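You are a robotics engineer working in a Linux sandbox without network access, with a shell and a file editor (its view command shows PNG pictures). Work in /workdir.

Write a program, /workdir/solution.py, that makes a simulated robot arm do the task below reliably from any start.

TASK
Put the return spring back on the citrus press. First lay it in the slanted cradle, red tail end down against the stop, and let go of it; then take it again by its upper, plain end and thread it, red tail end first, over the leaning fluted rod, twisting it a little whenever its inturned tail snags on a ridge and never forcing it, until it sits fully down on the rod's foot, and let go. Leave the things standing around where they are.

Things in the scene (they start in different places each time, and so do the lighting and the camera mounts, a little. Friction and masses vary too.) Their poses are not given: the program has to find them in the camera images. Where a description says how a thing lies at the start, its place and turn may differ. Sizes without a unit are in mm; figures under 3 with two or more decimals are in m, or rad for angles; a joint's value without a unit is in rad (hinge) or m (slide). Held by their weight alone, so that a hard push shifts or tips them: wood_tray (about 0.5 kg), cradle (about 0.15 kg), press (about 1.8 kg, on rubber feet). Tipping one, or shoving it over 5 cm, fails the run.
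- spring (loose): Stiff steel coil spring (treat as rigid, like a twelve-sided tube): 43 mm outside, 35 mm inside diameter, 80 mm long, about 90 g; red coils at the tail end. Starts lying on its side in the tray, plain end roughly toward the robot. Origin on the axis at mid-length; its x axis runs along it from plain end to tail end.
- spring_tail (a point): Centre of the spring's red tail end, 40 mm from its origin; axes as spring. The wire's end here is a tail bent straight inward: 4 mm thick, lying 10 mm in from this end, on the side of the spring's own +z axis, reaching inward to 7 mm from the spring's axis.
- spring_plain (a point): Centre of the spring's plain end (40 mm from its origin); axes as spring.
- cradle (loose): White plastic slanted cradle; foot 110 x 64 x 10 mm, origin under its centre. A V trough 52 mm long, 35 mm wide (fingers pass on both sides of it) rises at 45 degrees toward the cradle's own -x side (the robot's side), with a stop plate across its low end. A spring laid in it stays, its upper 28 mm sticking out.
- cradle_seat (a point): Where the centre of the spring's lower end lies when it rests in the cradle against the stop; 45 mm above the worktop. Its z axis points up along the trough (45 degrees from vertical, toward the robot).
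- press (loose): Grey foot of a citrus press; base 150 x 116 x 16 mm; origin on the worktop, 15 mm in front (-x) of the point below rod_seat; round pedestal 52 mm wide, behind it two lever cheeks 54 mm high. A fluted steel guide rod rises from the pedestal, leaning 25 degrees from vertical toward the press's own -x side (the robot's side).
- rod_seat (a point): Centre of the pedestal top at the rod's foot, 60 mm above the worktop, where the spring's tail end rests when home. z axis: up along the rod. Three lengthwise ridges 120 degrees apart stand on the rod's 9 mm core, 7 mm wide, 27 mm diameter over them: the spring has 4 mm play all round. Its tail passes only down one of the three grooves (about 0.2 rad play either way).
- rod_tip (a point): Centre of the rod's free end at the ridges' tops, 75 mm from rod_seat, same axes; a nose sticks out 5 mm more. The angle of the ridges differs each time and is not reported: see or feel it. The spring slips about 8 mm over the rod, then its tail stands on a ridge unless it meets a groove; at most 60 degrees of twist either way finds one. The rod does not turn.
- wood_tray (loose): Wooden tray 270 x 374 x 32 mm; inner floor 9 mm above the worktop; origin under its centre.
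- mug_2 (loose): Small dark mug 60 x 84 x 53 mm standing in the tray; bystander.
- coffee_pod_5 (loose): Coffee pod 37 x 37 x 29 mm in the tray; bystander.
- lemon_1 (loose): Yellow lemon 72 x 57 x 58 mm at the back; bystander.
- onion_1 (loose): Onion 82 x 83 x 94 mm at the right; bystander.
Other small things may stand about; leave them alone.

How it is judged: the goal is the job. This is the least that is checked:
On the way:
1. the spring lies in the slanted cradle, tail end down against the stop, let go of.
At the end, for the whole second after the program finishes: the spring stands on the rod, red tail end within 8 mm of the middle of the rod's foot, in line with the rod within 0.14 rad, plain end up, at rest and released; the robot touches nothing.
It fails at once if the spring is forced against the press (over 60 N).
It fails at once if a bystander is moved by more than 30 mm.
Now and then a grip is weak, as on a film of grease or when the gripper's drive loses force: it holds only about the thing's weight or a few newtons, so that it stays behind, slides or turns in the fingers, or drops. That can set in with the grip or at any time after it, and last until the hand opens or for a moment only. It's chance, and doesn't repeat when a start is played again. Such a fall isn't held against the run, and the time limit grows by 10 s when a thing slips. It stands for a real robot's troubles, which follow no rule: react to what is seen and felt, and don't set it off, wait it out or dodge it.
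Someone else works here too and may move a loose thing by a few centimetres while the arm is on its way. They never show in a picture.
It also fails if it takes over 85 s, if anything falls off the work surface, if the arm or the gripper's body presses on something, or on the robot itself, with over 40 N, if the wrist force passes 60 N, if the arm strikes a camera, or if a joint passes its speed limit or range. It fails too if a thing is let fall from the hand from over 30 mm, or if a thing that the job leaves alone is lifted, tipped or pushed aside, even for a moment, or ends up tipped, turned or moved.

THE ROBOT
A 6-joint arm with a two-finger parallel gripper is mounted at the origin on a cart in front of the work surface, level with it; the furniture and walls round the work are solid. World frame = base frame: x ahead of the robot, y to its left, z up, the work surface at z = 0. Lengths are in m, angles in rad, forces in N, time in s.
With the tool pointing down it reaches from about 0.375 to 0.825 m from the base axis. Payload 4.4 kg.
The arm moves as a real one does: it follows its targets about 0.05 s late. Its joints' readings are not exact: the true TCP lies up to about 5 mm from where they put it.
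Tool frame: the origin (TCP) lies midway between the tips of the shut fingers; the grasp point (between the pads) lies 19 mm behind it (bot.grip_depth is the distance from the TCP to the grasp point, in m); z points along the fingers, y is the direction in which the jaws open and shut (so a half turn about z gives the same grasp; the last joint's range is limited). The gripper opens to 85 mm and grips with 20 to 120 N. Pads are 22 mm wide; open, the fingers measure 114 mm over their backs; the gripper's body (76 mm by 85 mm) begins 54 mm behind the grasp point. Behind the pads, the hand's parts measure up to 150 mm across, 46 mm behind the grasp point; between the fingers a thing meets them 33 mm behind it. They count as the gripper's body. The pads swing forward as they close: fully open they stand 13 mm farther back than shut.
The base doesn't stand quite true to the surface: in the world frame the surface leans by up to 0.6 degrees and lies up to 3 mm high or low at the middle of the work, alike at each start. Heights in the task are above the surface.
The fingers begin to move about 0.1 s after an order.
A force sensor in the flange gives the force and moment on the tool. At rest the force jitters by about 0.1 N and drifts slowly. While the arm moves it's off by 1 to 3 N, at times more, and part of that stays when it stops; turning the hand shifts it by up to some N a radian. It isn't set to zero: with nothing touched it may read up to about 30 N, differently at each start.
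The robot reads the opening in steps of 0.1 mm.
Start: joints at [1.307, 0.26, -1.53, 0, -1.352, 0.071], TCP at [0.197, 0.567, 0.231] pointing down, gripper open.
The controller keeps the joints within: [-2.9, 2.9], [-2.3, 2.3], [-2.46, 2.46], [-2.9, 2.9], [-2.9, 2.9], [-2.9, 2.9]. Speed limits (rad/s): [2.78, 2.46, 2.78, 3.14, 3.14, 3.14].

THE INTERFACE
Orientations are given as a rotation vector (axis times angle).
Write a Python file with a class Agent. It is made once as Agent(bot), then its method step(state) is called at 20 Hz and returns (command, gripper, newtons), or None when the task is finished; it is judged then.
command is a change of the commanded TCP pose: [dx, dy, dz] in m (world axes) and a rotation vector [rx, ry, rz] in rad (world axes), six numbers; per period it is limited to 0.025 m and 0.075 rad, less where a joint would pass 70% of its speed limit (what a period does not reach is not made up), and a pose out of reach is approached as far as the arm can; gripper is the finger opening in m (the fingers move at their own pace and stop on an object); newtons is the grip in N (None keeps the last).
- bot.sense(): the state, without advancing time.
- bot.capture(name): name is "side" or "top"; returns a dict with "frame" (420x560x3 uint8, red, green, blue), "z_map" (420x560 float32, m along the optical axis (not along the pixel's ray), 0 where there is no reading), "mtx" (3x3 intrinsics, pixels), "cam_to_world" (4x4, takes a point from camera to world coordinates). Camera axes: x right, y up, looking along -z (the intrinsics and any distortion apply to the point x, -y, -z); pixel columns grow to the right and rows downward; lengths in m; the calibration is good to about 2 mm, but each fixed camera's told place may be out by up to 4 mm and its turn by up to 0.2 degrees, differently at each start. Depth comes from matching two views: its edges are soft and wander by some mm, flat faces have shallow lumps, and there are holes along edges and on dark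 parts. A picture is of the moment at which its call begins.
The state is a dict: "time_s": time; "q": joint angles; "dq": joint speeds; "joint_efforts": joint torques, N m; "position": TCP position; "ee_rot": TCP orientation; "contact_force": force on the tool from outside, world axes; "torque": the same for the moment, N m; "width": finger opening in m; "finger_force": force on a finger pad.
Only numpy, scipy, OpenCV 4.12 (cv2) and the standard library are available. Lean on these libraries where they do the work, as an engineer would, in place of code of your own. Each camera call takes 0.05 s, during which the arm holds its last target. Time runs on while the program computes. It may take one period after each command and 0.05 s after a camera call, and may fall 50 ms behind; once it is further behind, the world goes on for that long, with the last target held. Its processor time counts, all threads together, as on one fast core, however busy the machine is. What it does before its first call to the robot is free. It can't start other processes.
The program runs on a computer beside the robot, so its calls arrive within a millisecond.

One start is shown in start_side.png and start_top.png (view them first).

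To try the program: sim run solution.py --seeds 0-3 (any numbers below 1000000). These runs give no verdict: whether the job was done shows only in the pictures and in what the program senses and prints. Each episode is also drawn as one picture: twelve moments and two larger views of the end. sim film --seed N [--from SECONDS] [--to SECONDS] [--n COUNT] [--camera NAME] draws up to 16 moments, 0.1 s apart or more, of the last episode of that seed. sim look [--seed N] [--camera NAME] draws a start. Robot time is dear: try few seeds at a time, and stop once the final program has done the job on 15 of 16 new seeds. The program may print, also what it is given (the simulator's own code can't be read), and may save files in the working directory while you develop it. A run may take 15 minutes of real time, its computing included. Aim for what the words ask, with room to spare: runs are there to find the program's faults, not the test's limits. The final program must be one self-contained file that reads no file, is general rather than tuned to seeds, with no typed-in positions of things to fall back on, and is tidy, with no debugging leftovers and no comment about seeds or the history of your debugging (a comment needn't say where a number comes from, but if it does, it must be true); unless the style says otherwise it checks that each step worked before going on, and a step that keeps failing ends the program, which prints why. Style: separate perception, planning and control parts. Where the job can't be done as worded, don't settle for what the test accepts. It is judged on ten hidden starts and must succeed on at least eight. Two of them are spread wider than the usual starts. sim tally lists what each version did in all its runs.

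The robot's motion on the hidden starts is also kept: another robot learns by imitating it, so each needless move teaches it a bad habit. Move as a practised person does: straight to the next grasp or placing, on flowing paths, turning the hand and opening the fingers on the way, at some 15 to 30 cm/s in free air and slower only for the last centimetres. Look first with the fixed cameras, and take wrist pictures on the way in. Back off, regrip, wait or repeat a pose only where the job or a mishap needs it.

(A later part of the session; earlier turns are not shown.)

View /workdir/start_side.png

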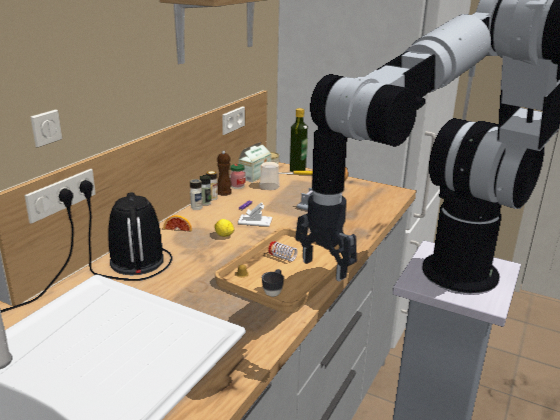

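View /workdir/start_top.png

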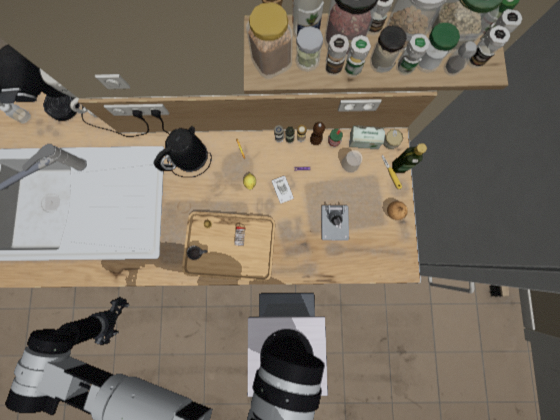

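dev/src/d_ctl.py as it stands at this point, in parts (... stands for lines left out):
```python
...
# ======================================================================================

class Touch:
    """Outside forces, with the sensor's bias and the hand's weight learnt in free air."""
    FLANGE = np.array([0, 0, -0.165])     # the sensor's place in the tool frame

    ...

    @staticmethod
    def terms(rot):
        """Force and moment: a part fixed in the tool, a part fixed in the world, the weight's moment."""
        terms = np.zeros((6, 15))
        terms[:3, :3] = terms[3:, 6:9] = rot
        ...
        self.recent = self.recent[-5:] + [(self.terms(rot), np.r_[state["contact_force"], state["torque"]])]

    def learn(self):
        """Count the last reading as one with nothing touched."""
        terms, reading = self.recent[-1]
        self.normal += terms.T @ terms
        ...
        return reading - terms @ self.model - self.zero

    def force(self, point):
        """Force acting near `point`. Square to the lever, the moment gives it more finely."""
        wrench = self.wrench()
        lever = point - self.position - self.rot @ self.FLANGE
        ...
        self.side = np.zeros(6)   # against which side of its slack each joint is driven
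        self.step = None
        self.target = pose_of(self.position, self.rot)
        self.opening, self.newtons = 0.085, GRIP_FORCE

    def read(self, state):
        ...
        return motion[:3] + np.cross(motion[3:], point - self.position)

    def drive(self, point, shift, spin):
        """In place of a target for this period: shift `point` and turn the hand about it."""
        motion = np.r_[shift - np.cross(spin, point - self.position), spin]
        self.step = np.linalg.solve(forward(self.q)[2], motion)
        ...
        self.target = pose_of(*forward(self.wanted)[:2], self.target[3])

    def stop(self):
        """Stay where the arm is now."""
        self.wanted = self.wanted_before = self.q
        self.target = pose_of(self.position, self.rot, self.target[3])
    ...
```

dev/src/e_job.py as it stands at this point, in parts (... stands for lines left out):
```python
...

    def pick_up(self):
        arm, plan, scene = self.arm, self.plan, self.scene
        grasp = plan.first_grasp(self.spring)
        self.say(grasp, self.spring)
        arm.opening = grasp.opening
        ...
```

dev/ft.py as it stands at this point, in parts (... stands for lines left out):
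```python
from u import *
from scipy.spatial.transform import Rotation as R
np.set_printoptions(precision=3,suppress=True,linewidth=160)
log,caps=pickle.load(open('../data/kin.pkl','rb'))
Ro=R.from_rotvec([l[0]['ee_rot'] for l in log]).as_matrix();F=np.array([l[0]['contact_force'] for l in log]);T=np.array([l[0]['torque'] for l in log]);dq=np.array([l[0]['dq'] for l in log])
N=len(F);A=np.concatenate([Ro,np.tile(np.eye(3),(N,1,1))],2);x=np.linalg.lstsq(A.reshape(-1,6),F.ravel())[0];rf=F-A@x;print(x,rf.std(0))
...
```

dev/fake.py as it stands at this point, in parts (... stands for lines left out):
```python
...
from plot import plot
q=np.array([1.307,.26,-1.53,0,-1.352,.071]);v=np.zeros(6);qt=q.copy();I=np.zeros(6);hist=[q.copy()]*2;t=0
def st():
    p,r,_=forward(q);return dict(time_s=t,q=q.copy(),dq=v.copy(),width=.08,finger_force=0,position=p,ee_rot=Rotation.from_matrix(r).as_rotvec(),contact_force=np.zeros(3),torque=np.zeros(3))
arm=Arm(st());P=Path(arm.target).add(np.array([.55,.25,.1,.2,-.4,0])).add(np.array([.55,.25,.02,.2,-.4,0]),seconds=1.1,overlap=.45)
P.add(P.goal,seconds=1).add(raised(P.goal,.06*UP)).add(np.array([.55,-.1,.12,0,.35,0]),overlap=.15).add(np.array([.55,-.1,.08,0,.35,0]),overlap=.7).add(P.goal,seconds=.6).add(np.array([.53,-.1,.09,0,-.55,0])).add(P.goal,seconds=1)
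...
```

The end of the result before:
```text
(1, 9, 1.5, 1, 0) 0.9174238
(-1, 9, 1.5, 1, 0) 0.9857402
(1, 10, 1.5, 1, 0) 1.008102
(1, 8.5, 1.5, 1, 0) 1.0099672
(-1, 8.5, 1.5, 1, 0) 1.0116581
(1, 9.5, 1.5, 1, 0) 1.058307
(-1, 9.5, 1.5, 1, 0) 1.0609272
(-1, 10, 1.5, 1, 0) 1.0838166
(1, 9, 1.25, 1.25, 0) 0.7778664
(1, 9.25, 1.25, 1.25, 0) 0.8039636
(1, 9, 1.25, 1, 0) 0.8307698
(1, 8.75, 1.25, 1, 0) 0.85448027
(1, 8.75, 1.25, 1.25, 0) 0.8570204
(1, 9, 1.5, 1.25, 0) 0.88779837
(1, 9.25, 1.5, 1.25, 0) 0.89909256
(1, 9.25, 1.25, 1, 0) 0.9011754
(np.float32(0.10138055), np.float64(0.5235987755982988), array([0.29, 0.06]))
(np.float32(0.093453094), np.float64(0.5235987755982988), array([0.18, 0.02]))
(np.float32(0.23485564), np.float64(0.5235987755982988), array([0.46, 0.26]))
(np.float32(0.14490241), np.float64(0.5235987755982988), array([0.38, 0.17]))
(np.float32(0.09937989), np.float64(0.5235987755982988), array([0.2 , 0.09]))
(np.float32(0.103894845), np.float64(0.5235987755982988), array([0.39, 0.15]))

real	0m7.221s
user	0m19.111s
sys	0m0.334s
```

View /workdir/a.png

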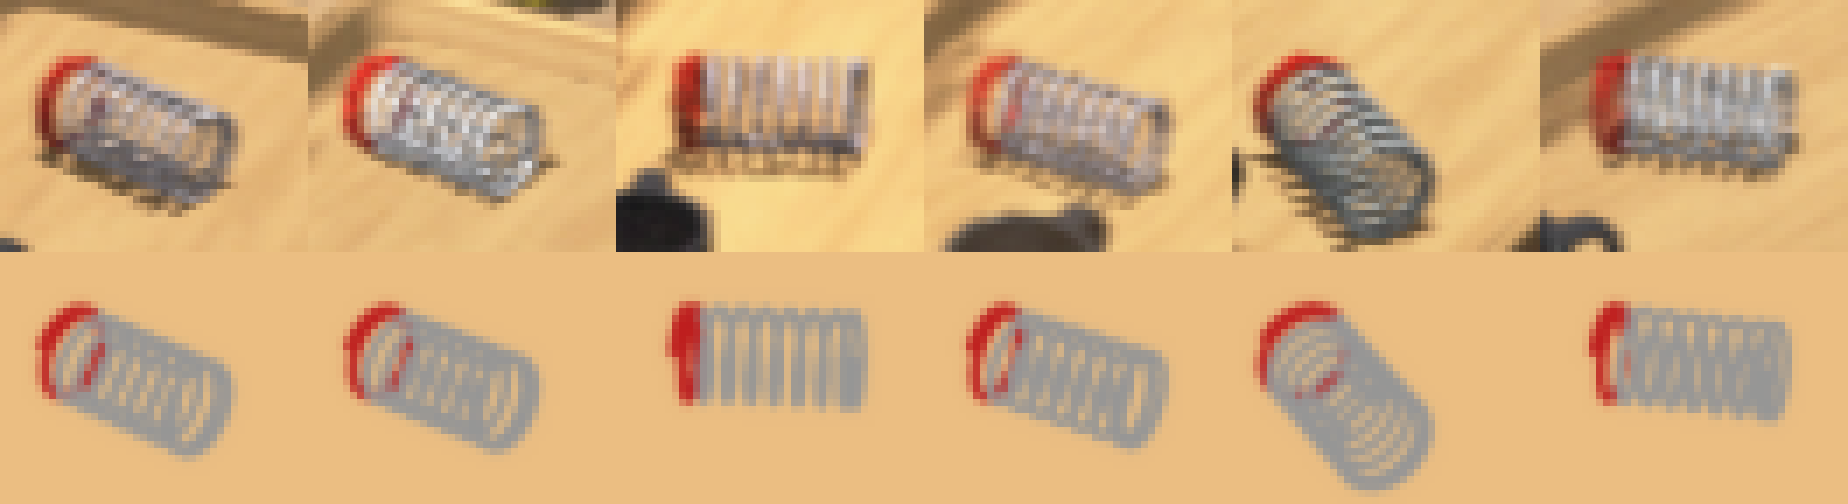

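```bash
cd /workdir/dev; python3 - <<'E'
def sub(s,a,b,n=1):
    assert s.count(a)>=1,a
    return s.replace(a,b)
# ---------------- perception
s=open('src/b_per.py').read()
s=sub(s,'''    Its pose is (x, y, yaw). It has a seat for the spring's tail end, leaning toward its -x.
    """

    def __init__(self, name, size, rounding, seat, lean, reach):
        self.name, self.size, self.rounding = name, size, rounding
        self.local_seat, self.seat_lean, self.reach = np.array(seat), lean, reach
''','''    Its pose is (x, y, yaw) of the foot's middle. `span` is the foot's underside and top,
    `body` the corners of a box round what stands on it. The seat for the spring's tail end
    leans toward its -x.
    """

    def __init__(self, name, size, span, rounding, body, seat, lean):
        self.name, self.size, self.span, self.rounding = name, size, span, rounding
        self.body, self.local_seat, self.seat_lean = np.array(body), np.array(seat), lean
''')
s=sub(s,'''    def seated(self):
        """The spring's pose when it rests on the seat."""
        rot = self.worktop.lean @ turn(UP, self.pose[2])
        origin = np.r_[self.pose[:2], self.worktop.z(self.pose)]
        return Spring(origin + rot @ self.local_seat, rot @ direction(0, np.pi / 2 - self.seat_lean))
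''','''    def placed(self, points):
        rot = self.worktop.lean @ turn(UP, self.pose[2])
        return np.r_[self.pose[:2], self.worktop.z(self.pose)] + points @ rot.T

    def seated(self):
        """The spring's pose when it rests on the seat."""
        seat, ahead = self.placed(self.local_seat + [np.zeros(3), direction(0, np.pi / 2 - self.seat_lean)])
        return Spring(seat, ahead - seat)

    def silhouette(self, view):
        """Mask of the pixels that the fixture may cover."""
        mask = np.zeros(view.depth.shape, np.uint8)
        foot = np.array([[-0.5, -0.5, 0], [0.5, 0.5, 1]]) * [*self.size, self.span[1]]
        for box in (foot, self.body):
            corners = np.stack(np.meshgrid(*box.T), -1).reshape(-1, 3)
            cv2.fillConvexPoly(mask, cv2.convexHull(np.rint(view.project(self.placed(corners))).astype(np.int32)), 1)
        return mask > 0

    def exposed(self, view, yaw):
        """Which points of the outline its own body does not hide from the camera."""
        ray = turn(UP, -yaw) @ unit(view.eye - self.placed(np.zeros(3))) + 1e-9
        points = np.c_[self.points.real, self.points.imag, np.full(len(self.points), self.span[1])]
        reach = (self.body[:, None] - points) / ray
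        return reach.min(0).max(1) > reach.max(0).min(1).clip(0) - 1e-9
''')
s=sub(s,"z = np.where(toward > 0, r, self.size[2] - r)","z = np.where(toward > 0, self.span[0] + r, self.span[1] - r)")
s=sub(s,"        share = np.clip((outer","        if view.name == \"side\":\n            found &= self.exposed(view, pose[2])\n        share = np.clip((outer")
s=sub(s,'''        return np.nan_to_num(inner * (2 - outer) - 1).mean(-1)''','''        votes = np.nan_to_num(inner * (2 - outer) - 1)
        return (votes[..., self.exposed(view, self.pose[2])[::4]] if view.name == "side" else votes).mean(-1)''')
s=sub(s,"top.at_height(2 * np.c_[u, v], self.size[2])","top.at_height(2 * np.c_[u, v], self.span[1])")
s=sub(s,'''        return reach.min(0).max(1) > reach.max(0).min(1).clip(0) - 1e-9''','''        return reach.min(0).max(1).clip(0) > reach.max(0).min(1)''')
s=sub(s,'''        pose = self.refine(views, self.pose)
        moved = np.linalg.norm((pose - self.pose) * [1, 1, 0.05]) > 0.003
        from_above = any(v.name == "top" and self.edges(v, pose)[0].mean() > 0.7 for v in views)
        if moved or from_above:
            self.pose = pose
        return moved
''','''        pose = self.refine(views, self.pose)
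        shown = {view.name: self.edges(view, pose)[0].mean() for view in views}
        moved = np.linalg.norm(pose[:2] - self.pose[:2]) > 0.005 and sum(shown.values()) > 0.35
        if moved or shown.get("top", 0) > 0.6:
            self.pose = pose
        return moved
''')
s=sub(s,"len(miss) < 0.4 * len(self.points)","len(miss) < 0.3 * len(self.points)")
s=sub(s,'''np.interp(TURNS, [0, 1, 8, 9], [0.002, 0.006, 0.074, 0.078])
    RED_TURNS = 1.5''','''np.interp(TURNS, [0, 1.25, 7.75, 9], [0.002, 0.007, 0.073, 0.078])
    RED_TURNS = 1.28''')
s=sub(s,"in pixels before the view's shift","in pixels")
s=sub(s,'''    def sight(self, view, spring, reach, on_wood=False):
        """Look for the spring within `reach` pixels of where it should be.

        On wood the plain coils stand out too and give its direction.
        """
''','''    def sight(self, view, spring, reach, wood=None):
        """Look for the spring within `reach` pixels of where it should be.

        Given the mask `wood` of where wood lies behind, the plain coils are fitted too and
        give its direction.
        """
        on_wood = wood is not None
''')
s=sub(s,"_, likeness, _, corner = cv2.minMaxLoc(\n            cv2.matchTemplate(np.clip(window - 12, 0, 70), core - core.mean(), cv2.TM_CCORR))","likeness = cv2.matchTemplate(np.clip(window - 12, 0, 70), core - core.mean(), cv2.TM_CCORR)\n        corner = cv2.minMaxLoc(likeness)[3]")
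s=sub(s,"body = clear & ~near & ~grow(view.dark, 1)[cells]","body = clear & ~near & (wood & ~grow(view.dark, 1))[cells]")
s=sub(s,"if match < 0.45:","if match < 0.35:")
a=s.index('class Scene:');b=s.index('class HandEye:')
s=s[:a]+'''class Scene:
    """What the cameras have told about the worktop, the cradle, the press and the spring."""

    def __init__(self, top):
        self.worktop = Worktop(top)
        self.cradle = Fixture("cradle", size=(0.110, 0.064), span=(0.0, 0.010), rounding=0.003,
                              body=[(-0.036, -0.022, 0.0), (0.042, 0.022, 0.075)],
                              seat=(0.030, 0.0, 0.045), lean=np.radians(45))
        self.press = Fixture("press", size=(0.149, 0.115), span=(0.002, 0.016), rounding=0.005,
                             body=[(-0.032, -0.040, 0.0), (0.080, 0.040, 0.070)],
                             seat=(0.005, 0.0, 0.060), lean=np.radians(25))
        for fixture in (self.cradle, self.press):
            fixture.find(self.worktop, top)
        self.model = SpringModel()
        self.shifts = {}          # the side camera's shift, as measured on each thing

    def line_up(self, view, name):
        if view.name == "side":
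            known = [self.shifts[n] for n in (name, "cradle", "press", "spring") if n in self.shifts]
            view.shift = known[0] if known else np.zeros(2)
        return view

    def line_up_on_spring(self, side, spring):
        seen = self.model.sight(side, spring, 6, self.wood(side))
        if seen:
            self.shifts["spring"] = seen.ring - side.project(spring.ring)

    def track(self, fixture, views):
        """Bring a fixture's pose up to date and line the side camera up on it; says if it moved."""
        named = {view.name: self.line_up(view, fixture.name) for view in views}
        top, side = named.get("top"), named.get("side")
        moved = bool(top) and fixture.follow([top])
        if top and fixture.edges(top, fixture.pose)[0].mean() > 0.6:
            shift = fixture.side_shift(side, 2 if self.shifts else 5) if side else None
            if shift is not None:
                side.shift = self.shifts[fixture.name] = shift
        elif side and self.shifts:
            moved |= fixture.follow(views)
        return moved

    def wood(self, view):
        return ~grow(self.cradle.silhouette(view) | self.press.silhouette(view), 1)

    def lying(self, ring, yaw):
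        ring = np.r_[ring[:2], self.worktop.floor_near(ring - 0.035 * direction(yaw)) + SPRING_RADIUS]
        return Spring(ring + RING_INSET * direction(yaw), direction(yaw))

    def settle(self, views, spring, reach):
        """Refine the pose of a spring that lies free: (spring, match), or None.

        It keeps its height and slope unless two views show that it rests on something.
        """
        def posed(x):
            axis = direction(x[3], x[4])
            return Spring(x[:3] + RING_INSET * axis, axis)

        start = x = np.r_[spring.ring, np.arctan2(spring.axis[1], spring.axis[0]), -np.arcsin(spring.axis[2])]
        slack = np.array([0.05, 0.05, 0.002, 0.4, 0.04])
        woods = [self.wood(view) for view in views]
        for reach in (reach, 2, 2):
            sightings = [self.model.sight(view, posed(x), reach, wood) for view, wood in zip(views, woods)]
            sightings = [s for s in sightings if s]
            if not sightings:
                return None
            before = x
            x = least_squares(lambda p: np.concatenate([s.misfit(posed(p)) for s in sightings]
                                                       + [2 * np.arctan((p - start) / slack / 2)]),
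                              x, x_scale=slack, max_nfev=8).x
            if np.all(np.abs(x - before) < [0.005, 0.005, 0.005, 0.06, 0.1]):
                break
        return posed(x), max(s.match for s in sightings)

    def red_spots(self, view):
        """Centres of the red patches that are about as big as the spring's end."""
        red = (view.red > 0.05 * view.lit) & (view.red > 0.1 * view.light) & (view.height < 0.16)
        _, _, stats, centres = cv2.connectedComponentsWithStats(grow(red, 1).astype(np.uint8))
        extent = stats[:, 2:4].max(1)
        centres = centres[(extent >= 6) & (extent <= 24)]
        return centres[in_reach(view.at_height(centres, 0.03))]

    def find_lying(self, view):
        """Search a whole picture for the spring lying on its side: (spring, match), or None."""
        found = []
        yaws = np.arange(-np.pi, np.pi, np.pi / 18)
        body = np.add.outer(np.linspace(-0.068, -0.012, 10), 1j * np.linspace(-0.017, 0.017, 5)).ravel()
        body = np.outer(np.exp(1j * yaws), body)
        body = np.stack([body.real, body.imag, np.zeros(body.shape)], -1)
        grey = np.where(view.hidden | ~self.wood(view), 0.28, np.clip(1 - view.warmth / view.wood, 0, 0.7))
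        for spot in self.red_spots(view):
            ring = view.at_height(spot, 0.03)
            ring = view.at_height(spot, self.worktop.floor_near(ring) + SPRING_RADIUS)
            greyness = grey[view.cells(view.project(ring + body))].mean(1)
            peaks = np.flatnonzero((greyness >= np.roll(greyness, 1)) & (greyness > np.roll(greyness, -1))
                                   & (greyness > 0.3))
            for i in peaks[np.argsort(-greyness[peaks])][:2]:
                found.append(self.settle([view], self.lying(ring, yaws[i]), 5))
        return max((f for f in found if f and f[1] > 0.62), key=lambda f: f[1], default=None)

    def find_standing(self, top, side):
        """Search for the spring standing on its tail end: (spring, match), or None."""
        found = []
        for spot in self.red_spots(side):
            tail = side.at_height(spot, self.worktop.floor_near(side.at_height(spot, 0.0)) + RING_INSET)
            spring = Spring(np.r_[tail[:2], self.worktop.floor_near(tail)], -UP)
            seen = self.model.sight(side, spring, 5, self.wood(side))
            if seen and seen.match > 0.62 and not np.abs(seen.misfit(spring)[2:]).sum() > 12:
                spring = Spring(side.at_height(seen.ring, spring.ring[2]) - RING_INSET * UP, -UP)
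                above = self.model.sight(top, spring, 3, self.wood(top))
                if above:
                    spring = Spring(top.at_height(above.ring, spring.ring[2]) - RING_INSET * UP, -UP)
                found.append((spring, seen.match))
        return max(found, key=lambda f: f[1], default=None)

    def gap(self, fixture, views, most):
        """How far the spring stands off a fixture's seat, along it; None if it is not there."""
        seated = fixture.seated()
        for view in views:
            line = view.project(np.array([seated.ring, seated.point(RING_INSET + 0.01)]))
            per_metre = (line[1] - line[0]) / 0.01
            reach = int(most / 2 * np.linalg.norm(per_metre)) + 3
            seen = self.model.sight(view, seated.shifted(-most / 2 * seated.axis), reach)
            if seen:
                gap = (seen.ring - line[0]) @ per_metre / (per_metre @ per_metre)
                if -0.006 < gap < most and np.linalg.norm(seen.ring - line[0] - gap * per_metre) < 2.3:
                    return gap
        return None


'''+s[b:]
a=s.index('    def take(self')
s=s[:a]+'''    def take(self, spring, position, rot, doubt):
        """The jaws have closed on a spring that was seen at `spring`, squaring it between them."""
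        self.travel(position, rot)
        flat = np.array([1, 0, 1])
        axis = unit(rot.T @ spring.axis * flat)
        middle = rot.T @ (spring.middle - position - self.offset) * flat
        self.local = Spring(middle + SPRING_LENGTH / 2 * axis, axis)
        spread = np.vstack([np.eye(3), -rot.T[[0, 2]], np.zeros(3)])
        self.cov = spread @ self.cov[:3, :3] @ spread.T + np.diag(np.square([0, 0, 0, doubt, doubt, 0.01]))
        self.state[3:] = 0

'''+s[s.index('    def in_hand('):s.index('    def update(')]+'''    def watch(self, model, view, position, rot, loose=False):
        """Look for the held spring and learn from it; returns how far it has slipped, None if unseen.

        `loose` says that it may have been pushed along the pads.
        """
        self.travel(position, rot)
        before = self.in_hand()
        seen, swivel = model.sight(view, self.held(position, rot), 7), 0.0
        if not seen and view.name == "side":
            tries = [(model.sight(view, self.held(position, rot, self.state + [0, 0, 0, 0, 0, a]), 9), a)
                     for a in (-0.8, -0.4, 0.4, 0.8)]
            seen, swivel = max((t for t in tries if t[0]), key=lambda t: t[0].match, default=(None, 0.0))
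        if not seen:
            return None

        def misfit(state):
            return seen.misfit(self.held(position, rot, state))

        miss, slope = misfit(self.state), approx_fprime(self.state, misfit, 1e-5)
        slipped = miss @ np.linalg.solve(slope @ self.cov @ slope.T + np.eye(2), miss) > 25
        if slipped and view.name == "top":
            return None
        if slipped or loose:
            along = np.r_[0, 0, 0, before.axis[[0, 2]], 0]
            self.cov += 0.008 ** 2 * np.outer(along, along)
        if slipped:
            self.cov[3:, 3:] += np.diag(np.square([0.004, 0.004, 0.3]))
        prior = self.state
        self.state = prior + [0, 0, 0, 0, 0, swivel]
        for _ in range(3):
            miss, slope = misfit(self.state), approx_fprime(self.state, misfit, 1e-5)
            gain = self.cov @ slope.T @ np.linalg.inv(slope @ self.cov @ slope.T + np.eye(2))
            self.state = prior - gain @ (miss + slope @ (prior - self.state))
        self.cov = (np.eye(6) - gain @ slope) @ self.cov
        return np.linalg.norm(self.in_hand().tail - before.tail) if slipped or loose else 0.0


'''
open('src/b_per.py','w').write(s)

# ---------------- planning
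s=open('src/c_plan.py').read()
a=s.index('GRIP_FORCE');b=s.index('def rot_of')
s=s[:a]+'''TRAVEL_SPEED = 0.165              # mean speeds; the peaks are nearly twice as high
TURN_SPEED = 0.65
RELEASE_OPENING = 0.066
TWIST_START = 0.8                 # threading starts this far to one side
TWIST_END = 1.25                  # and may twist this far to the other


'''+s[b:]
s=sub(s,'''def duration(delta, speed=TRAVEL_SPEED):''','def duration(delta):')
s=sub(s,"max(way / speed, angle / TURN_SPEED, 2.8 * np.sqrt(way), 1.2 * np.sqrt(angle), 0.15)","max(way / TRAVEL_SPEED, angle / TURN_SPEED, 3.2 * np.sqrt(way), 1.4 * np.sqrt(angle), 0.2)")
s=sub(s,"s * s * (3 - 2 * s)","s ** 3 * (10 - 15 * s + 6 * s * s)")
s=sub(s,"A sum of smooth strokes","A sum of minimum-jerk strokes")
s=sub(s,'''    `slant` is the angle between the fingers and the spring's axis.
''','''    `slant` is the angle between the fingers and the spring's axis. With `skew` the hand is
    turned a little off square, and the closing jaws turn the spring.
''')
s=sub(s,"    opening: float\n","    opening: float\n    skew: float = 0.0\n")
s=sub(s,"rot = frame @ turn([0, 1, 0], grasp.slant","rot = turn(UP, grasp.skew) @ frame @ turn([0, 1, 0], grasp.slant")
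s=sub(s,"twist=0.0, yaw_near=None):","twist=0.0):");s=sub(s,"self.eye.offset, rot, yaw_near)","self.eye.offset, rot)")
a=s.index('    def first_grasp')
s=s[:a]+'''    def first_grasp(self, spring):
        """Across the middle, leaning so that the hand is not far from upright at the cradle."""
        if spring.axis[2] < -0.9:
            shapes = [(0.062, 0.0, slant, 0.0) for slant in (25, 35, 45)]
        else:
            shapes = [(inset, above, slant, skew) for skew in (0.0, 0.4, -0.4)
                      for inset, above in ((0.042, 0.007), (0.054, 0.009), (0.032, 0.009))
                      for slant in (65, 70, 75, 82, 90, 100, 110, 55)]
        seated, usable = self.scene.cradle.seated(), {}
        for margin, opening in ((0.012, 0.075), (0.006, 0.066), (0.0, 0.056)):
            relief, points = self.obstacles(margin, spring), self.hand_points(opening)
            for inset, above, slant, skew in shapes:
                grasp = Grasp(inset, above, np.radians(slant), opening, skew)
                pose = self.grasp_pose(spring, grasp)
                if usable.get((slant, skew)) is False or self.clearance(pose, points, relief) < 0.003:
                    continue
                laying = self.grasp_pose(seated, Grasp(inset, above, grasp.slant, opening))
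                usable[slant, skew] = bool(reachable(pose, 0.06) and reachable(laying))
                if usable[slant, skew]:
                    return grasp
        raise Failure("there is no room to grasp the spring where it lies")

    def end_grasp(self, spring):
        """On the plain end, as nearly along the axis as the wrist allows."""
        relief, points = self.obstacles(0.006, spring), self.hand_points(RELEASE_OPENING)
        for room in (0.005, -np.inf):
            for slant in np.radians([12, 15, 18, 22, 26, 30, 35, 40, 45]):
                grasp = Grasp(SPRING_LENGTH - 0.015, 0.0, slant, RELEASE_OPENING)
                pose = self.grasp_pose(spring, grasp)
                if self.clearance(pose, points, relief) > room and reachable(pose, 0.042):
                    return grasp
        raise Failure("the spring's plain end is out of reach")

    def laying(self):
        """The spring's pose for letting go in the cradle: steeper than the trough if the wrist needs it."""
        seated = self.scene.cradle.seated()
        frame = seated.frame()
        for tip in np.radians([0, 7, 14, 21, 28, 35]):
            spring = Spring(seated.tail - SPRING_RADIUS * np.sin(tip) * seated.axis, turn(frame[:, 1], tip) @ seated.axis)
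            if reachable(self.holding_pose(spring), 0.04):
                return spring
        raise Failure("the cradle is out of reach with the spring held this way")

    def over_rod(self, height, twist):
        home = self.scene.press.seated()
        return self.holding_pose(home.shifted(-(ROD_LENGTH + height) * home.axis), twist)

    def first_twist(self):
        """Start with the hand leaning away from the side camera; None if the arm cannot thread."""
        for start in sorted((-TWIST_START, TWIST_START), key=lambda t: -rot_of(self.over_rod(0, t))[1, 2]):
            poses = [self.over_rod(height, twist) for height in (0.02, -ROD_LENGTH)
                     for twist in (start, -np.sign(start) * TWIST_END)]
            if all(reachable(pose, 0.04) for pose in poses):
                return start
        return None

    def regrasp(self, start, goal):
        """Swing the open hand to the plain end, in a small arc so that the palm clears it."""
        seconds = duration(goal - start)
        arc = -0.012 * unit(rot_of(start)[:, 2] + rot_of(goal)[:, 2])
        path = Path(start).add(np.r_[goal[:3] + arc, start[3:]], 0, max(0.6 * seconds, 0.6))
        return path.add(raised(goal, arc), 0, seconds).add(goal, 0.5 * seconds, max(0.55 * seconds, 0.5))

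    def route(self, start, goal, opening, carrying=False, lift=0.0):
        """Up, across and down in one sweep, no higher than the things on the way require."""
        points = self.hand_points(opening)
        if carrying:
            local = self.eye.in_hand()
            rim = SPRING_RADIUS * np.vstack([np.eye(3), -np.eye(3)])
            rim -= np.outer(rim @ local.axis, local.axis)
            points = np.vstack([points] + [local.point(s) + rim for s in (0, 0.04, 0.08)])
        relief = self.obstacles(0.016)
        rise, drop = lift, 0.0
        for _ in range(16):
            path = Path(start)
            if rise:
                path.add(raised(start, rise * UP))
            path.add(raised(goal, drop * UP), begin=0.3 * path.end)
            if drop:
                path.add(goal, seconds=1.25 * duration(goal - path.goal), overlap=0.85)
            poses = path.at(np.linspace(0, path.end, 40))
            gone, to_go = (np.linalg.norm(poses[:, :2] - end[:2], axis=1) for end in (start, goal))
            room = np.where(np.minimum(gone, to_go) > 0.02, self.clearances(poses, points, relief), np.inf)
            tight = room.argmin()
            if room[tight] > 0.010:
                break
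            share, more = gone[tight] / (gone[tight] + to_go[tight]), max(0.012 - room[tight], 0.008)
            rise += more * (share < 0.75)
            drop += more * (share > 0.25)
        return path


'''
s=sub(s,'''    def clearance(self, poses, points, relief):
        """Least height of the tool-frame points above the map, over all the poses."""
        poses = np.atleast_2d(poses)
''','''    def clearance(self, pose, points, relief):
        return self.clearances(pose[None], points, relief)[0]

    def clearances(self, poses, points, relief):
        """For each pose, the least height of the tool-frame points above the map."""
''')
s=sub(s,"relief[worktop.cells(world)]).min()","relief[worktop.cells(world)]).min(1)")
open('src/c_plan.py','w').write(s)
E
cat > src/d_ctl.py <<'E'
# ======================================================================================
# Control
# ======================================================================================

GRIP_FORCE = 25.0                 # light, so that the spring slips before it is forced


class Touch:
    """Outside forces, with the sensor's bias and the hand's weight learnt in free air."""
    SENSOR = np.array([0, 0, -0.18])      # its place in the tool frame

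    def __init__(self):
        self.normal = np.eye(15) * 1e-3
        self.moment = np.zeros(15)
        self.model = np.zeros(15)
        self.recent = []
        self.zero = np.zeros(6)

    @staticmethod
    def terms(rot):
        """Force and moment: a part fixed in the tool, a part fixed in the world, the weight's moment."""
        terms = np.zeros((6, 15))
        terms[:3, :3] = terms[3:, 6:9] = rot
        terms[:3, 3:6] = terms[3:, 9:12] = np.eye(3)
        terms[3:, 12:] = np.cross(rot.T, -UP).T
        return terms

    def read(self, state, rot):
        self.place = state["position"] + rot @ self.SENSOR
        self.recent = self.recent[-5:] + [(self.terms(rot), np.r_[state["contact_force"], state["torque"]])]

    def learn(self):
        """Count the last reading as one with nothing touched."""
        terms, reading = self.recent[-1]
        self.normal += terms.T @ terms
        self.moment += terms.T @ reading

    def tare(self):
        self.model = np.linalg.solve(self.normal, self.moment)
        self.zero = np.mean([reading - terms @ self.model for terms, reading in self.recent], axis=0)

    def jolt(self):
        """How much the force has changed in the last few periods."""
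        return np.linalg.norm(self.recent[-1][1][:3] - self.recent[-4:][0][1][:3])

    def wrench(self):
        terms, reading = self.recent[-1]
        return reading - terms @ self.model - self.zero

    def force(self, point):
        """Force acting near `point`. Square to the lever, the moment gives it more finely."""
        wrench, lever = self.wrench(), point - self.place
        return (np.cross(wrench[3:], lever) + (wrench[:3] @ lever) * lever) / (lever @ lever)

    def moment_about(self, point):
        wrench = self.wrench()
        return wrench[3:] - np.cross(point - self.place, wrench[:3])


class Arm:
    """Moves the arm accurately in spite of its joints' friction and inertia.

    A joint stands still until its target leads by its slack, which would cost millimetres at
    each reversal. So the command is worked out joint by joint and given that lead at once.
    The lead is handed over to the robot's own integrator, which works only while the arm
    moves slowly and presses on nothing.
    """
    SLACK = 0.85e-3 * np.array([4.4, 4.2, 5.7, 4.3, 4.8, 4.0])
    REVERSAL = 0.0013             # joint travel over which the slack is taken up
    INERTIA = np.array([0.003, 0.006, 0.004, 0.0, 0.0, 0.0])    # lead per unit of acceleration
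    INTEGRATOR = 4.0              # 1/s
    FEEDBACK = 0.12
    JOINT_STEP = 0.075

    def __init__(self, state):
        self.touch = Touch()
        self.time = state["time_s"]
        self.read(state)
        self.sent = self.wanted = self.q
        self.advance, self.lead, self.boost = np.zeros((3, 6))
        self.side = np.zeros(6)   # against which side of its slack each joint is driven
        self.step, self.pressing = None, False
        self.target = pose_of(self.position, self.rot)
        self.opening = 0.085

    def read(self, state):
        self.elapsed, self.time = state["time_s"] - self.time, state["time_s"]
        self.q, self.dq = state["q"], state["dq"]
        self.width, self.squeeze = state["width"], state["finger_force"]
        self.position, self.rot = state["position"], Rotation.from_rotvec(state["ee_rot"]).as_matrix()
        self.touch.read(state, self.rot)

    def velocity(self, point):
        motion = forward(self.q)[2] @ self.dq
        return motion[:3] + np.cross(motion[3:], point - self.position)

    def drive(self, point, shift, spin):
        """In place of a target for this period: shift `point` and turn the hand about it."""
        motion = np.r_[shift - np.cross(spin, point - self.position), spin]
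        self.step = np.linalg.solve(forward(self.q)[2], motion)
        self.pressing = np.linalg.norm(self.touch.wrench()[:3]) > 5.0

    def stop(self):
        """Stay where the arm is now."""
        self.wanted, self.advance, self.pressing = self.q, np.zeros(6), False
        self.target = pose_of(self.position, self.rot, self.target[3])

    def command(self):
        integrating = np.abs(self.dq).max() < 0.3 and not self.pressing
        if integrating:
            self.lead = self.lead * (1 - self.INTEGRATOR * min(self.elapsed, 0.15))
        if self.step is None:
            lag = 0.8 if self.elapsed < 1.5 * PERIOD else 0.1
            error = self.wanted - lag * self.advance - self.q
            advance = solve_joints(self.target, self.wanted, 3)[0] - self.wanted
            advance /= max(1, np.abs(advance).max() / self.JOINT_STEP)
            self.boost = np.clip(self.INERTIA * (advance - self.advance) / PERIOD ** 2, -0.015, 0.015)
            effort = advance + self.FEEDBACK * (error - np.clip(error, -0.002, 0.002))
            if not integrating:
                self.lead = self.lead + self.FEEDBACK * error
        else:
            advance = effort = self.step
            self.step, self.boost = None, np.zeros(6)
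        side = np.clip(self.side + effort / self.REVERSAL, -1, 1)
        self.lead = np.clip(self.lead + self.SLACK * (side - self.side), -0.03, 0.03)
        self.side, self.advance, self.wanted = side, advance, self.wanted + advance

        step = np.clip(self.wanted + self.lead + self.boost, 0.01 - JOINT_RANGE, JOINT_RANGE - 0.01) - self.sent
        position, rot, jacobian = forward(self.sent)
        motion = jacobian @ step
        self.sent = self.sent + step / max(1, np.linalg.norm(motion[:3]) / 0.023, np.linalg.norm(motion[3:]) / 0.07,
                                           np.abs(step).max() / 0.083)
        new_position, new_rot, _ = forward(self.sent)
        return np.r_[new_position - position, rotation_between(rot, new_rot)], self.opening, GRIP_FORCE

    def holding(self):
        return self.opening == 0 and 0.038 < self.width < 0.048

    def follow(self, path, until=0.0):
        """Run along a path in free air, to `until` seconds before its end."""
        carrying = self.holding()
        while path.now < path.end - until - 1e-6:
            path.now += PERIOD
            self.target = path.at(path.now)
            yield
            if carrying and not self.holding():
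                raise Mishap("the spring has slipped out of the fingers")
            if path.now > 0.45:
                if self.touch.jolt() > 10:
                    raise Mishap("the hand has met something")
                self.touch.learn()

    def open_jaws(self, opening):
        """Returns once the fingers are well clear of the spring."""
        self.opening = opening
        for _ in range(30):
            yield
            if self.width > opening - 0.012:
                return
        raise Failure("the jaws do not open")

    def shut_jaws(self):
        self.opening = 0
        widths = [self.width]
        while len(widths) < 30 and self.width > 0.03:
            yield
            widths.append(self.width)
            if len(widths) > 4 and abs(widths[-1] - widths[-2]) < 0.0003 and self.width < widths[0] - 0.002:
                break
        if not self.holding():
            raise Mishap("the jaws did not close on the spring")


class Guide:
    """Leads the held spring along a line by feel, giving way sideways to what it touches."""
    CONTACT = 2.5                 # N along the line

    def __init__(self, arm, eye, goal, way):
        """`goal` is the spring's pose at the line's end and `way` the direction of travel."""
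        self.arm, self.eye, self.goal, self.way = arm, eye, goal, way
        self.aside = np.zeros(3)
        self.speed, self.rate = 0.02, 0.0
        arm.touch.tare()
        self.feel()

    def feel(self):
        if not self.arm.holding():
            raise Mishap("the spring has slipped out of the fingers")
        self.held = self.eye.held(self.arm.position, self.arm.rot)
        self.point = self.held.tail - self.eye.offset
        self.to_go = (self.goal.tail - self.held.tail) @ self.way
        force = self.arm.touch.force(self.point)
        self.push, self.sideways = -force @ self.way, across(force, self.way)
        if np.linalg.norm(force) > 35:
            raise Mishap("the spring is being forced")

    @property
    def touching(self):
        return self.push > self.CONTACT

    def move(self, speed, rate=0.0, press=4.0):
        """One period at `speed`, or pressing with `press` newtons, while twisting at `rate`."""
        self.speed = min(speed, self.speed + 0.01)
        self.rate += np.clip(rate - self.rate, -0.1, 0.1)
        advance = self.speed * PERIOD
        if self.push > 0.4 * press:
            advance = np.clip(1.6e-5 * (press - self.push), -0.001, max(advance, 0))
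        excess = np.linalg.norm(self.sideways) - 1.2 - 0.3 * max(self.push, 0)
        if excess > 0:
            self.shift(unit(self.sideways) * min(1e-4 * excess, 4e-4))
        ahead = self.held.tail + 0.07 * self.arm.velocity(self.point)
        drift = across(ahead - self.goal.tail, self.way) - self.aside
        spin = self.rate * PERIOD * self.goal.axis + 0.2 * np.cross(self.held.axis, self.goal.axis)
        self.arm.drive(self.point, advance * self.way - 0.13 * drift, spin)
        yield
        self.feel()

    def shift(self, offset):
        self.aside = self.aside + offset
        self.aside /= max(1, np.linalg.norm(self.aside) / 0.012)


E
cat > src/e_job.py <<'E'
# ======================================================================================
# The job
# ======================================================================================

class Job:
    """The steps are generators that return the next step; each `yield` is one control period."""
    TRIES = 4

    def __init__(self, bot, arm):
        self.bot, self.arm = bot, arm
        self.spring = None        # where it was last seen, while not in the hand
        self.laid = False         # it has lain against the cradle's stop, let go of

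    def say(self, text):
        print(f"{self.arm.time:5.1f} s: {text}")

    def run(self):
        self.survey()
        step, mishaps = self.pick_up, {}
        while step:
            try:
                step = yield from step()
            except Mishap as mishap:
                self.say(mishap)
                mishaps[step] = mishaps.get(step, 0) + 1
                if mishaps[step] >= self.TRIES:
                    raise Failure(f"{step.__name__} went wrong {self.TRIES} times, last: {mishap}")
                self.arm.stop()
                step = self.recover
        self.say("the spring sits on the rod's foot")

    # ---- looking

    def look(self, name):
        """A picture, which remembers where the hand was at that moment."""
        state = self.bot.sense()
        view = View(name, self.bot.capture(name))
        view.hand = state["position"], Rotation.from_rotvec(state["ee_rot"]).as_matrix()
        return view

    def survey(self):
        top, side = self.look("top"), self.look("side")
        self.scene = Scene(top)
        self.eye = HandEye(self.scene.worktop, self.bot.grip_depth)
        self.plan = Planner(self.scene, self.eye)
        found = self.scene.find_lying(top)
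        if not found:
            raise Failure("the spring is not to be seen")
        self.spring = found[0]
        self.scene.line_up_on_spring(side, self.spring)

    def watch(self, view, loose=False):
        slip = self.eye.watch(self.scene.model, view, *view.hand, loose)
        if slip and slip > 0.003:
            self.say(f"the spring has slipped {1000 * slip:.0f} mm in the fingers")
        return slip or 0.0

    def track_both(self, views, last):
        """Update both fixtures and the map, leaving the side view lined up on `last`."""
        scene = self.scene
        for fixture in sorted((scene.cradle, scene.press), key=lambda f: f is last):
            if scene.track(fixture, views):
                self.say(f"the {fixture.name} has been moved")
                scene.worktop.survey(views[0])

    # ---- the steps

    def pick_up(self):
        arm, plan, scene = self.arm, self.plan, self.scene
        for height in (0.07, 0.05, 0.05, 0.05):
            grasp = plan.first_grasp(self.spring)
            pose = plan.grasp_pose(self.spring, grasp)
            arm.opening = grasp.opening
            path = plan.route(arm.target, raised(pose, height * UP), grasp.opening)
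            path.add(pose, seconds=1.2, overlap=0.5)
            yield from arm.follow(path, until=0.7)
            before, self.spring = self.spring, self.spring_again()
            if np.linalg.norm(self.spring.middle - before.middle) < 0.010 and self.spring.axis @ before.axis > 0.97:
                break
            self.say("the spring has been moved")
        else:
            raise Mishap("the spring does not stay where it is")
        path.steer(plan.grasp_pose(self.spring, grasp))
        yield from arm.follow(path, until=0.05)
        yield from arm.shut_jaws()
        self.eye.take(self.spring, arm.position, arm.rot, 0.002)
        top, side = self.look("top"), self.look("side")
        self.watch(top)
        self.track_both([top, side], scene.cradle)
        return self.lay_in_cradle

    def spring_again(self):
        """Where the loose spring is now, just before the fingers go down round it."""
        if self.spring.axis[2] < -0.9:
            return self.spring
        for name in ("top", "side"):
            view = self.scene.line_up(self.look(name), "spring")
            found = self.scene.settle([view], self.spring, 4)
            if not found or found[1] < 0.62:
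                found = self.scene.find_lying(view)
                if found and name == "top":
                    self.scene.worktop.survey(view)
            if found:
                return found[0]
        raise Mishap("the spring is not where it was")

    def lay_in_cradle(self):
        arm, plan, scene = self.arm, self.plan, self.scene

        def over(height):
            return plan.holding_pose(plan.laying().shifted(height * UP))

        for lift in (0.04, 0.0, 0.0, 0.0):
            path = plan.route(arm.target, over(0.04), arm.width, carrying=True, lift=lift)
            yield from arm.follow(path, until=0.3)
            side = self.look("side")
            if scene.track(scene.cradle, [side]):
                self.say("the cradle has been moved")
            self.watch(side)
            if np.linalg.norm((over(0.04) - path.goal) * [1, 1, 1, 0.05, 0.05, 0.05]) < 0.012:
                break
        else:
            raise Mishap("the spring cannot be brought over the cradle")
        path.add(over(0.008), begin=path.now, seconds=0.85)
        yield from arm.follow(path, until=0.2)

        guide = Guide(arm, self.eye, plan.laying(), -UP)
        for _ in range(80):
            if guide.touching or guide.to_go < 0.0007:
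                break
            yield from guide.move(np.clip(3 * guide.to_go, 0.007, 0.03))
        if guide.to_go > 0.008:
            raise Mishap("the spring does not go down into the cradle")
        arm.stop()
        yield from arm.open_jaws(RELEASE_OPENING)

        for _ in range(4):
            gap = scene.gap(scene.cradle, [scene.line_up(self.look("side"), "cradle")], 0.03)
            if gap is not None and gap < 0.004:
                self.laid, self.spring = True, scene.cradle.seated()
                self.say("the spring lies in the cradle")
                return self.take_by_plain_end
            yield
        raise Mishap("the spring is not against the cradle's stop")

    def take_by_plain_end(self):
        arm, plan, scene = self.arm, self.plan, self.scene
        grasp = plan.end_grasp(self.spring)
        pose = plan.grasp_pose(self.spring, grasp)
        arm.opening = grasp.opening
        if np.linalg.norm(pose[:3] - arm.target[:3]) < 0.05:
            path = plan.regrasp(arm.target, pose)
        else:
            path = plan.route(arm.target, raised(pose, -0.05 * rot_of(pose)[:, 2]), grasp.opening)
            path.add(pose, seconds=1.0, overlap=0.4)
        yield from arm.follow(path, until=0.05)
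        yield from arm.shut_jaws()
        self.eye.take(self.spring, arm.position, arm.rot, 0.001)
        top, side = self.look("top"), self.look("side")
        self.track_both([top, side], scene.cradle)
        self.watch(top)
        self.watch(side)
        return self.thread if self.laid else self.lay_in_cradle

    def thread(self):
        arm, plan, scene = self.arm, self.plan, self.scene
        twist = plan.first_twist()
        if twist is None:
            raise Failure("the rod is out of reach")
        for lift in (0.03, 0.0, 0.0, 0.0):
            path = plan.route(arm.target, plan.over_rod(0.028, twist), arm.width, carrying=True, lift=lift)
            yield from arm.follow(path, until=0.3)
            top, side = self.look("top"), self.look("side")
            if scene.track(scene.press, [top, side]):
                self.say("the press has been moved")
            if self.watch(side) > 0.005:
                return self.lay_in_cradle
            self.watch(top)
            if np.linalg.norm((plan.over_rod(0.028, twist) - path.goal) * [1, 1, 1, 0.05, 0.05, 0.05]) < 0.012:
                break
        else:
            raise Mishap("the spring cannot be brought over the rod")
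        path.add(plan.over_rod(0.008, twist), begin=path.now, seconds=0.75)
        yield from arm.follow(path, until=0.2)

        home = scene.press.seated()
        guide = Guide(arm, self.eye, home, home.axis)
        yield from self.find_groove(guide, twist)
        yield from self.slide_home(guide)
        arm.stop()
        return self.let_go

    def find_groove(self, guide, first_twist):
        """Ease the spring over the rod's tip, twisting while its tail stands on a ridge."""
        arm, axis = self.arm, guide.way
        untwisted, sense = rot_of(self.plan.over_rod(0, 0)), -np.sign(first_twist)
        snag, rim, free, sweeps = None, np.zeros(3), 0, 0
        deadline = arm.time + 16
        while arm.time < deadline and sweeps < 2:
            depth = ROD_LENGTH - guide.to_go
            free = 0 if guide.push > 1.5 else free + 1
            if guide.touching:
                snag = depth
            if snag is not None and depth > snag + 0.0012:
                snag = None
            if snag is None:
                if depth > 0.0125:
                    if self.watch(self.scene.line_up(self.look("side"), "press"), loose=True) < 0.002:
                        return
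                    guide.feel()
                yield from guide.move(np.clip(5 * (-0.001 - depth), 0.008, 0.03))
            elif snag < -0.004:
                raise Mishap("the spring has met something above the rod")
            elif snag < 0.004:
                # The end coil stands on the rod: the moment tells on which side.
                if guide.touching:
                    rim = 0.8 * rim + np.cross(guide.arm.touch.moment_about(guide.point), axis)
                    guide.shift(0.0003 * unit(rim))
                yield from guide.move(0.004, press=6.0)
            else:
                if sense * (rotation_between(untwisted, arm.rot) @ axis) > TWIST_END:
                    sense, sweeps = -sense, sweeps + 1
                speed = 0.0 if abs(guide.rate) < 0.39 else 0.004 if free < 3 else 0.008
                yield from guide.move(speed, 0.4 * sense)
        raise Mishap("the tail finds no groove")

    def slide_home(self, guide):
        deadline = self.arm.time + 6
        while not (guide.touching and guide.to_go < 0.005) and guide.to_go > -0.004:
            if self.arm.time > deadline:
                raise Mishap("the spring sticks on the rod")
            press = 10.0 if guide.to_go > 0.005 else 4.0
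            yield from guide.move(np.clip(4 * (guide.to_go - 0.003), 0.007, 0.06), press=press)

    def let_go(self):
        arm, scene = self.arm, self.scene
        yield from arm.open_jaws(RELEASE_OPENING)
        yield from arm.follow(Path(arm.target).add(raised(arm.target, -0.06 * scene.press.seated().axis)))
        views = [self.look("side"), self.look("top")]
        scene.track(scene.press, views)
        gap = scene.gap(scene.press, views, 0.07)
        if gap is None or gap > 0.005:
            raise Mishap("the spring is not down on the rod's foot")

    # ---- after a mishap

    def recover(self):
        """Get clear, find out where the spring is and go on from there."""
        arm, scene = self.arm, self.scene
        if arm.holding():
            held, home = self.eye.held(arm.position, arm.rot), scene.press.seated()
            depth = ROD_LENGTH + (held.tail - home.tail) @ home.axis
            at_rod = depth > -0.02 and np.linalg.norm(across(held.tail - home.tail, home.axis)) < 0.025
            if at_rod and depth > 0.03:
                return self.let_go
            away = -(depth + 0.03) * home.axis if at_rod else 0.04 * UP
            yield from arm.follow(Path(arm.target).add(raised(arm.target, away)))
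            return self.lay_in_cradle

        if arm.opening == 0:
            yield from arm.open_jaws(RELEASE_OPENING)
        path = Path(arm.target)
        yield from arm.follow(path.add(raised(arm.target, -np.clip(0.16 - arm.target[2], 0.02, 0.055) * arm.rot[:, 2])))
        bearing = np.arctan2(arm.target[1], arm.target[0])
        for swing in (None, -0.45, 0.45):
            if swing:
                spot = 0.5 * direction(np.clip(bearing + swing, -0.8, 1.0)) + 0.22 * UP
                yield from arm.follow(self.plan.route(arm.target, np.r_[spot, bearing, -0.3, 0], arm.opening))
            step = yield from self.locate()
            if step:
                return None if step == self.let_go else step
        raise Failure("the spring is lost")

    def locate(self):
        """Find the spring at rest; returns the step that takes it from there."""
        scene, last = self.scene, None
        for _ in range(12):
            top, side = self.look("top"), self.look("side")
            self.track_both([top, side], scene.press)
            gap = scene.gap(scene.press, [side], 0.075)
            if gap is not None:
                self.spring = scene.press.seated().shifted(-gap * scene.press.seated().axis)
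                step = self.let_go if gap < 0.005 else self.ease_down
            elif (gap := scene.gap(scene.cradle, [scene.line_up(side, "cradle"), top], 0.03)) is not None:
                self.laid |= gap < 0.004
                self.spring = scene.cradle.seated().shifted(-gap * (gap > 0.004) * scene.cradle.seated().axis)
                step = self.take_by_plain_end
            else:
                found = [scene.find_lying(top) or scene.find_lying(side), scene.find_standing(top, side)]
                if not any(found):
                    if last is None:
                        return None
                    continue
                self.spring, step = max(filter(None, found), key=lambda f: f[1])[0], self.pick_up
                if self.spring.axis[2] > -0.9:
                    self.spring = (scene.settle([top, side], self.spring, 5) or [self.spring])[0]
                scene.worktop.survey(top)
            if last is not None and np.linalg.norm(self.spring.tail - last.tail) < 0.003:
                return step
            last = self.spring
            yield
        return None

    def ease_down(self):
        """The spring hangs part-way down the rod: take it again and go on threading."""
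        arm, plan = self.arm, self.plan
        grasp = plan.end_grasp(self.spring)
        pose = plan.grasp_pose(self.spring, grasp)
        path = plan.route(arm.target, raised(pose, -0.045 * rot_of(pose)[:, 2]), grasp.opening)
        yield from arm.follow(path.add(pose, seconds=1.0, overlap=0.4))
        yield from arm.shut_jaws()
        self.eye.take(self.spring, arm.position, arm.rot, 0.003)
        home = self.scene.press.seated()
        guide = Guide(arm, self.eye, home, home.axis)
        yield from self.find_groove(guide, TWIST_START)
        yield from self.slide_home(guide)
        arm.stop()
        return self.let_go


class Agent:
    def __init__(self, bot):
        self.arm = Arm(bot.sense())
        self.steps = Job(bot, self.arm).run()

    def step(self, state):
        self.arm.read(state)
        try:
            next(self.steps)
        except StopIteration:
            return None
        except Failure as reason:
            print("Stopped:", reason)
            return None
        return self.arm.command()
E
cat >> src/z_log.py <<'E'
_mv=Guide.move
def _move(s,*a,**k):
    fr=s.goal.frame() if s.way[2]>-.99 else np.eye(3)[:,[2,0,1]]*[-1,1,1];w=s.arm.touch.wrench();off=s.held.tail-s.goal.tail
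    if s.way[2]>-.99:
        s.arm.dbg=np.r_[(ROD_LENGTH-s.to_go)*1e3,s.arm.__dict__.get('tw',0),s.push,s.sideways@fr[:,1:],w[:3]@fr,s.arm.touch.moment_about(s.point)@fr,off@fr[:,1:]*1e3,s.aside@fr[:,1:]*1e3];s.arm.tw=s.arm.dbg[1]+s.rate*.05
    yield from _mv(s,*a,**k)
    s.arm.dbg=None
    if s.touching and not s.__dict__.get('was'): print('   %.1f touch to_go %.1f push %.1f aside'%(s.arm.time,s.to_go*1e3,s.push),(s.aside@fr[:,1:]*1e3).round(1))
    s.was=s.touching
Guide.move=_move
_w=HandEye.watch
def _watch(s,model,view,p,r,loose=False):
    g=model.sight(view,s.held(p,r),7);m=g and ((g.misfit(s.held(p,r))*.35).round(1),round(float(g.match),2))
    o=_w(s,model,view,p,r,loose);print('   watch',view.name,m,o,(s.state*1e3).round(1));return o
HandEye.watch=_watch
_g=Scene.gap
def _gap(s,f,v,m):
    o=_g(s,f,v,m);g=s.model.sight(v[0],f.seated(),6);print('   gap',f.name,o and round(o*1e3,1),g and (g.misfit(f.seated())*.35).round(1),(f.pose*1e3).round(1),{k:x.round(1).tolist() for k,x in s.shifts.items()});return o
Scene.gap=_gap
for _n in('first_grasp','end_grasp'):
    def _mk(f):
        def g(s,sp):
            o=f(s,sp);print('   grasp',sp.tail,sp.axis,o.inset,round(np.degrees(o.slant)),o.opening,o.skew);return o
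        return g
    setattr(Planner,_n,_mk(getattr(Planner,_n)))
E
sh mk.sh; sed -i 's/finger_force=0,/finger_force=0,/' fake.py; python3 -W ignore fake.py
cat > t9.py <<'E'
from u import *
from P import *
import time
np.set_printoptions(precision=2,suppress=True,linewidth=160)
log,caps=pickle.load(open('../data/kin.pkl','rb'))
for t,s in [(load(k)['top'][0],load(k)['side'][0]) for k in range(8)]+[(caps[5][1],caps[i][2]) for i in (1,2)]:
    top=View('top',t);side=View('side',s);S=Scene(top);sp=S.find_lying(top);S.line_up_on_spring(side,sp[0]);S.track(S.cradle,[top,side]);S.track(S.press,[top,side])
    f=S.press;eye=HandEye(S.worktop,.0187);P=Planner(S,eye);t0=time.time();g=P.first_grasp(sp[0]);t1=time.time();e=P.end_grasp(S.cradle.seated());t2=time.time()
    sd=S.find_lying(S.line_up(side,'spring'))
    print(sp[1],S.shifts,np.degrees([g.slant,e.slant]),g.opening,np.array([t1-t0,t2-t1])*1e3,sd and (sd[0].middle-sp[0].middle)*1e3,S.find_standing(top,side))
E
python3 -W ignore t9.py
```

View /workdir/a.png

```text
0.79773235 {'spring': array([ 0.72, -1.63]), 'cradle': array([ 0.66, -0.88])} [70. 12.] 0.075 [4.16 1.55] [ 0.48 -0.74 -0.22] None
0.762066 {'spring': array([ 0.21, -0.77]), 'cradle': array([ 0.17, -0.79])} [65. 15.] 0.075 [2.7  2.21] [ 0.25 -1.13 -0.2 ] None
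0.78035957 {'spring': array([-1.04,  3.07])} [65. 12.] 0.075 [2.61 1.5 ] [ 0.13 -1.16  0.16] None
0.8306052 {'spring': array([1.22, 2.66])} [70. 15.] 0.075 [3.73 2.71] [-0.38  0.96 -0.17] None
0.8018726 {'spring': array([ 0.19, -1.65]), 'press': array([-0.53, -1.57])} [70. 12.] 0.075 [3.74 1.41] [ 2.47 -0.88 -0.22] None
0.7855656 {'spring': array([-1.09, -0.38]), 'cradle': array([-1.05, -0.43]), 'press': array([-1.77, -0.51])} [65. 15.] 0.075 [2.76 2.66] [-0.01 -1.7   0.2 ] None
0.8484301 {'spring': array([ 0.41, -0.42])} [70. 26.] 0.075 [3.88 4.36] [-0.43  2.17  0.15] None
0.8069266 {'spring': array([-0.66, -1.15])} [65. 12.] 0.075 [12.51  1.79] [ 0.3   0.07 -0.1 ] None
0.8341292 {'spring': array([1.22, 2.67]), 'cradle': array([0.89, 2.4 ]), 'press': array([0.56, 2.23])} [70. 15.] 0.075 [3.54 2.5 ] [-0.37  0.9  -0.17] None
0.8341292 {'spring': array([1.22, 2.67]), 'cradle': array([0.91, 2.4 ]), 'press': array([0.64, 2.23])} [70. 15.] 0.075 [3.56 2.16] [-0.4   0.97 -0.17] None
```

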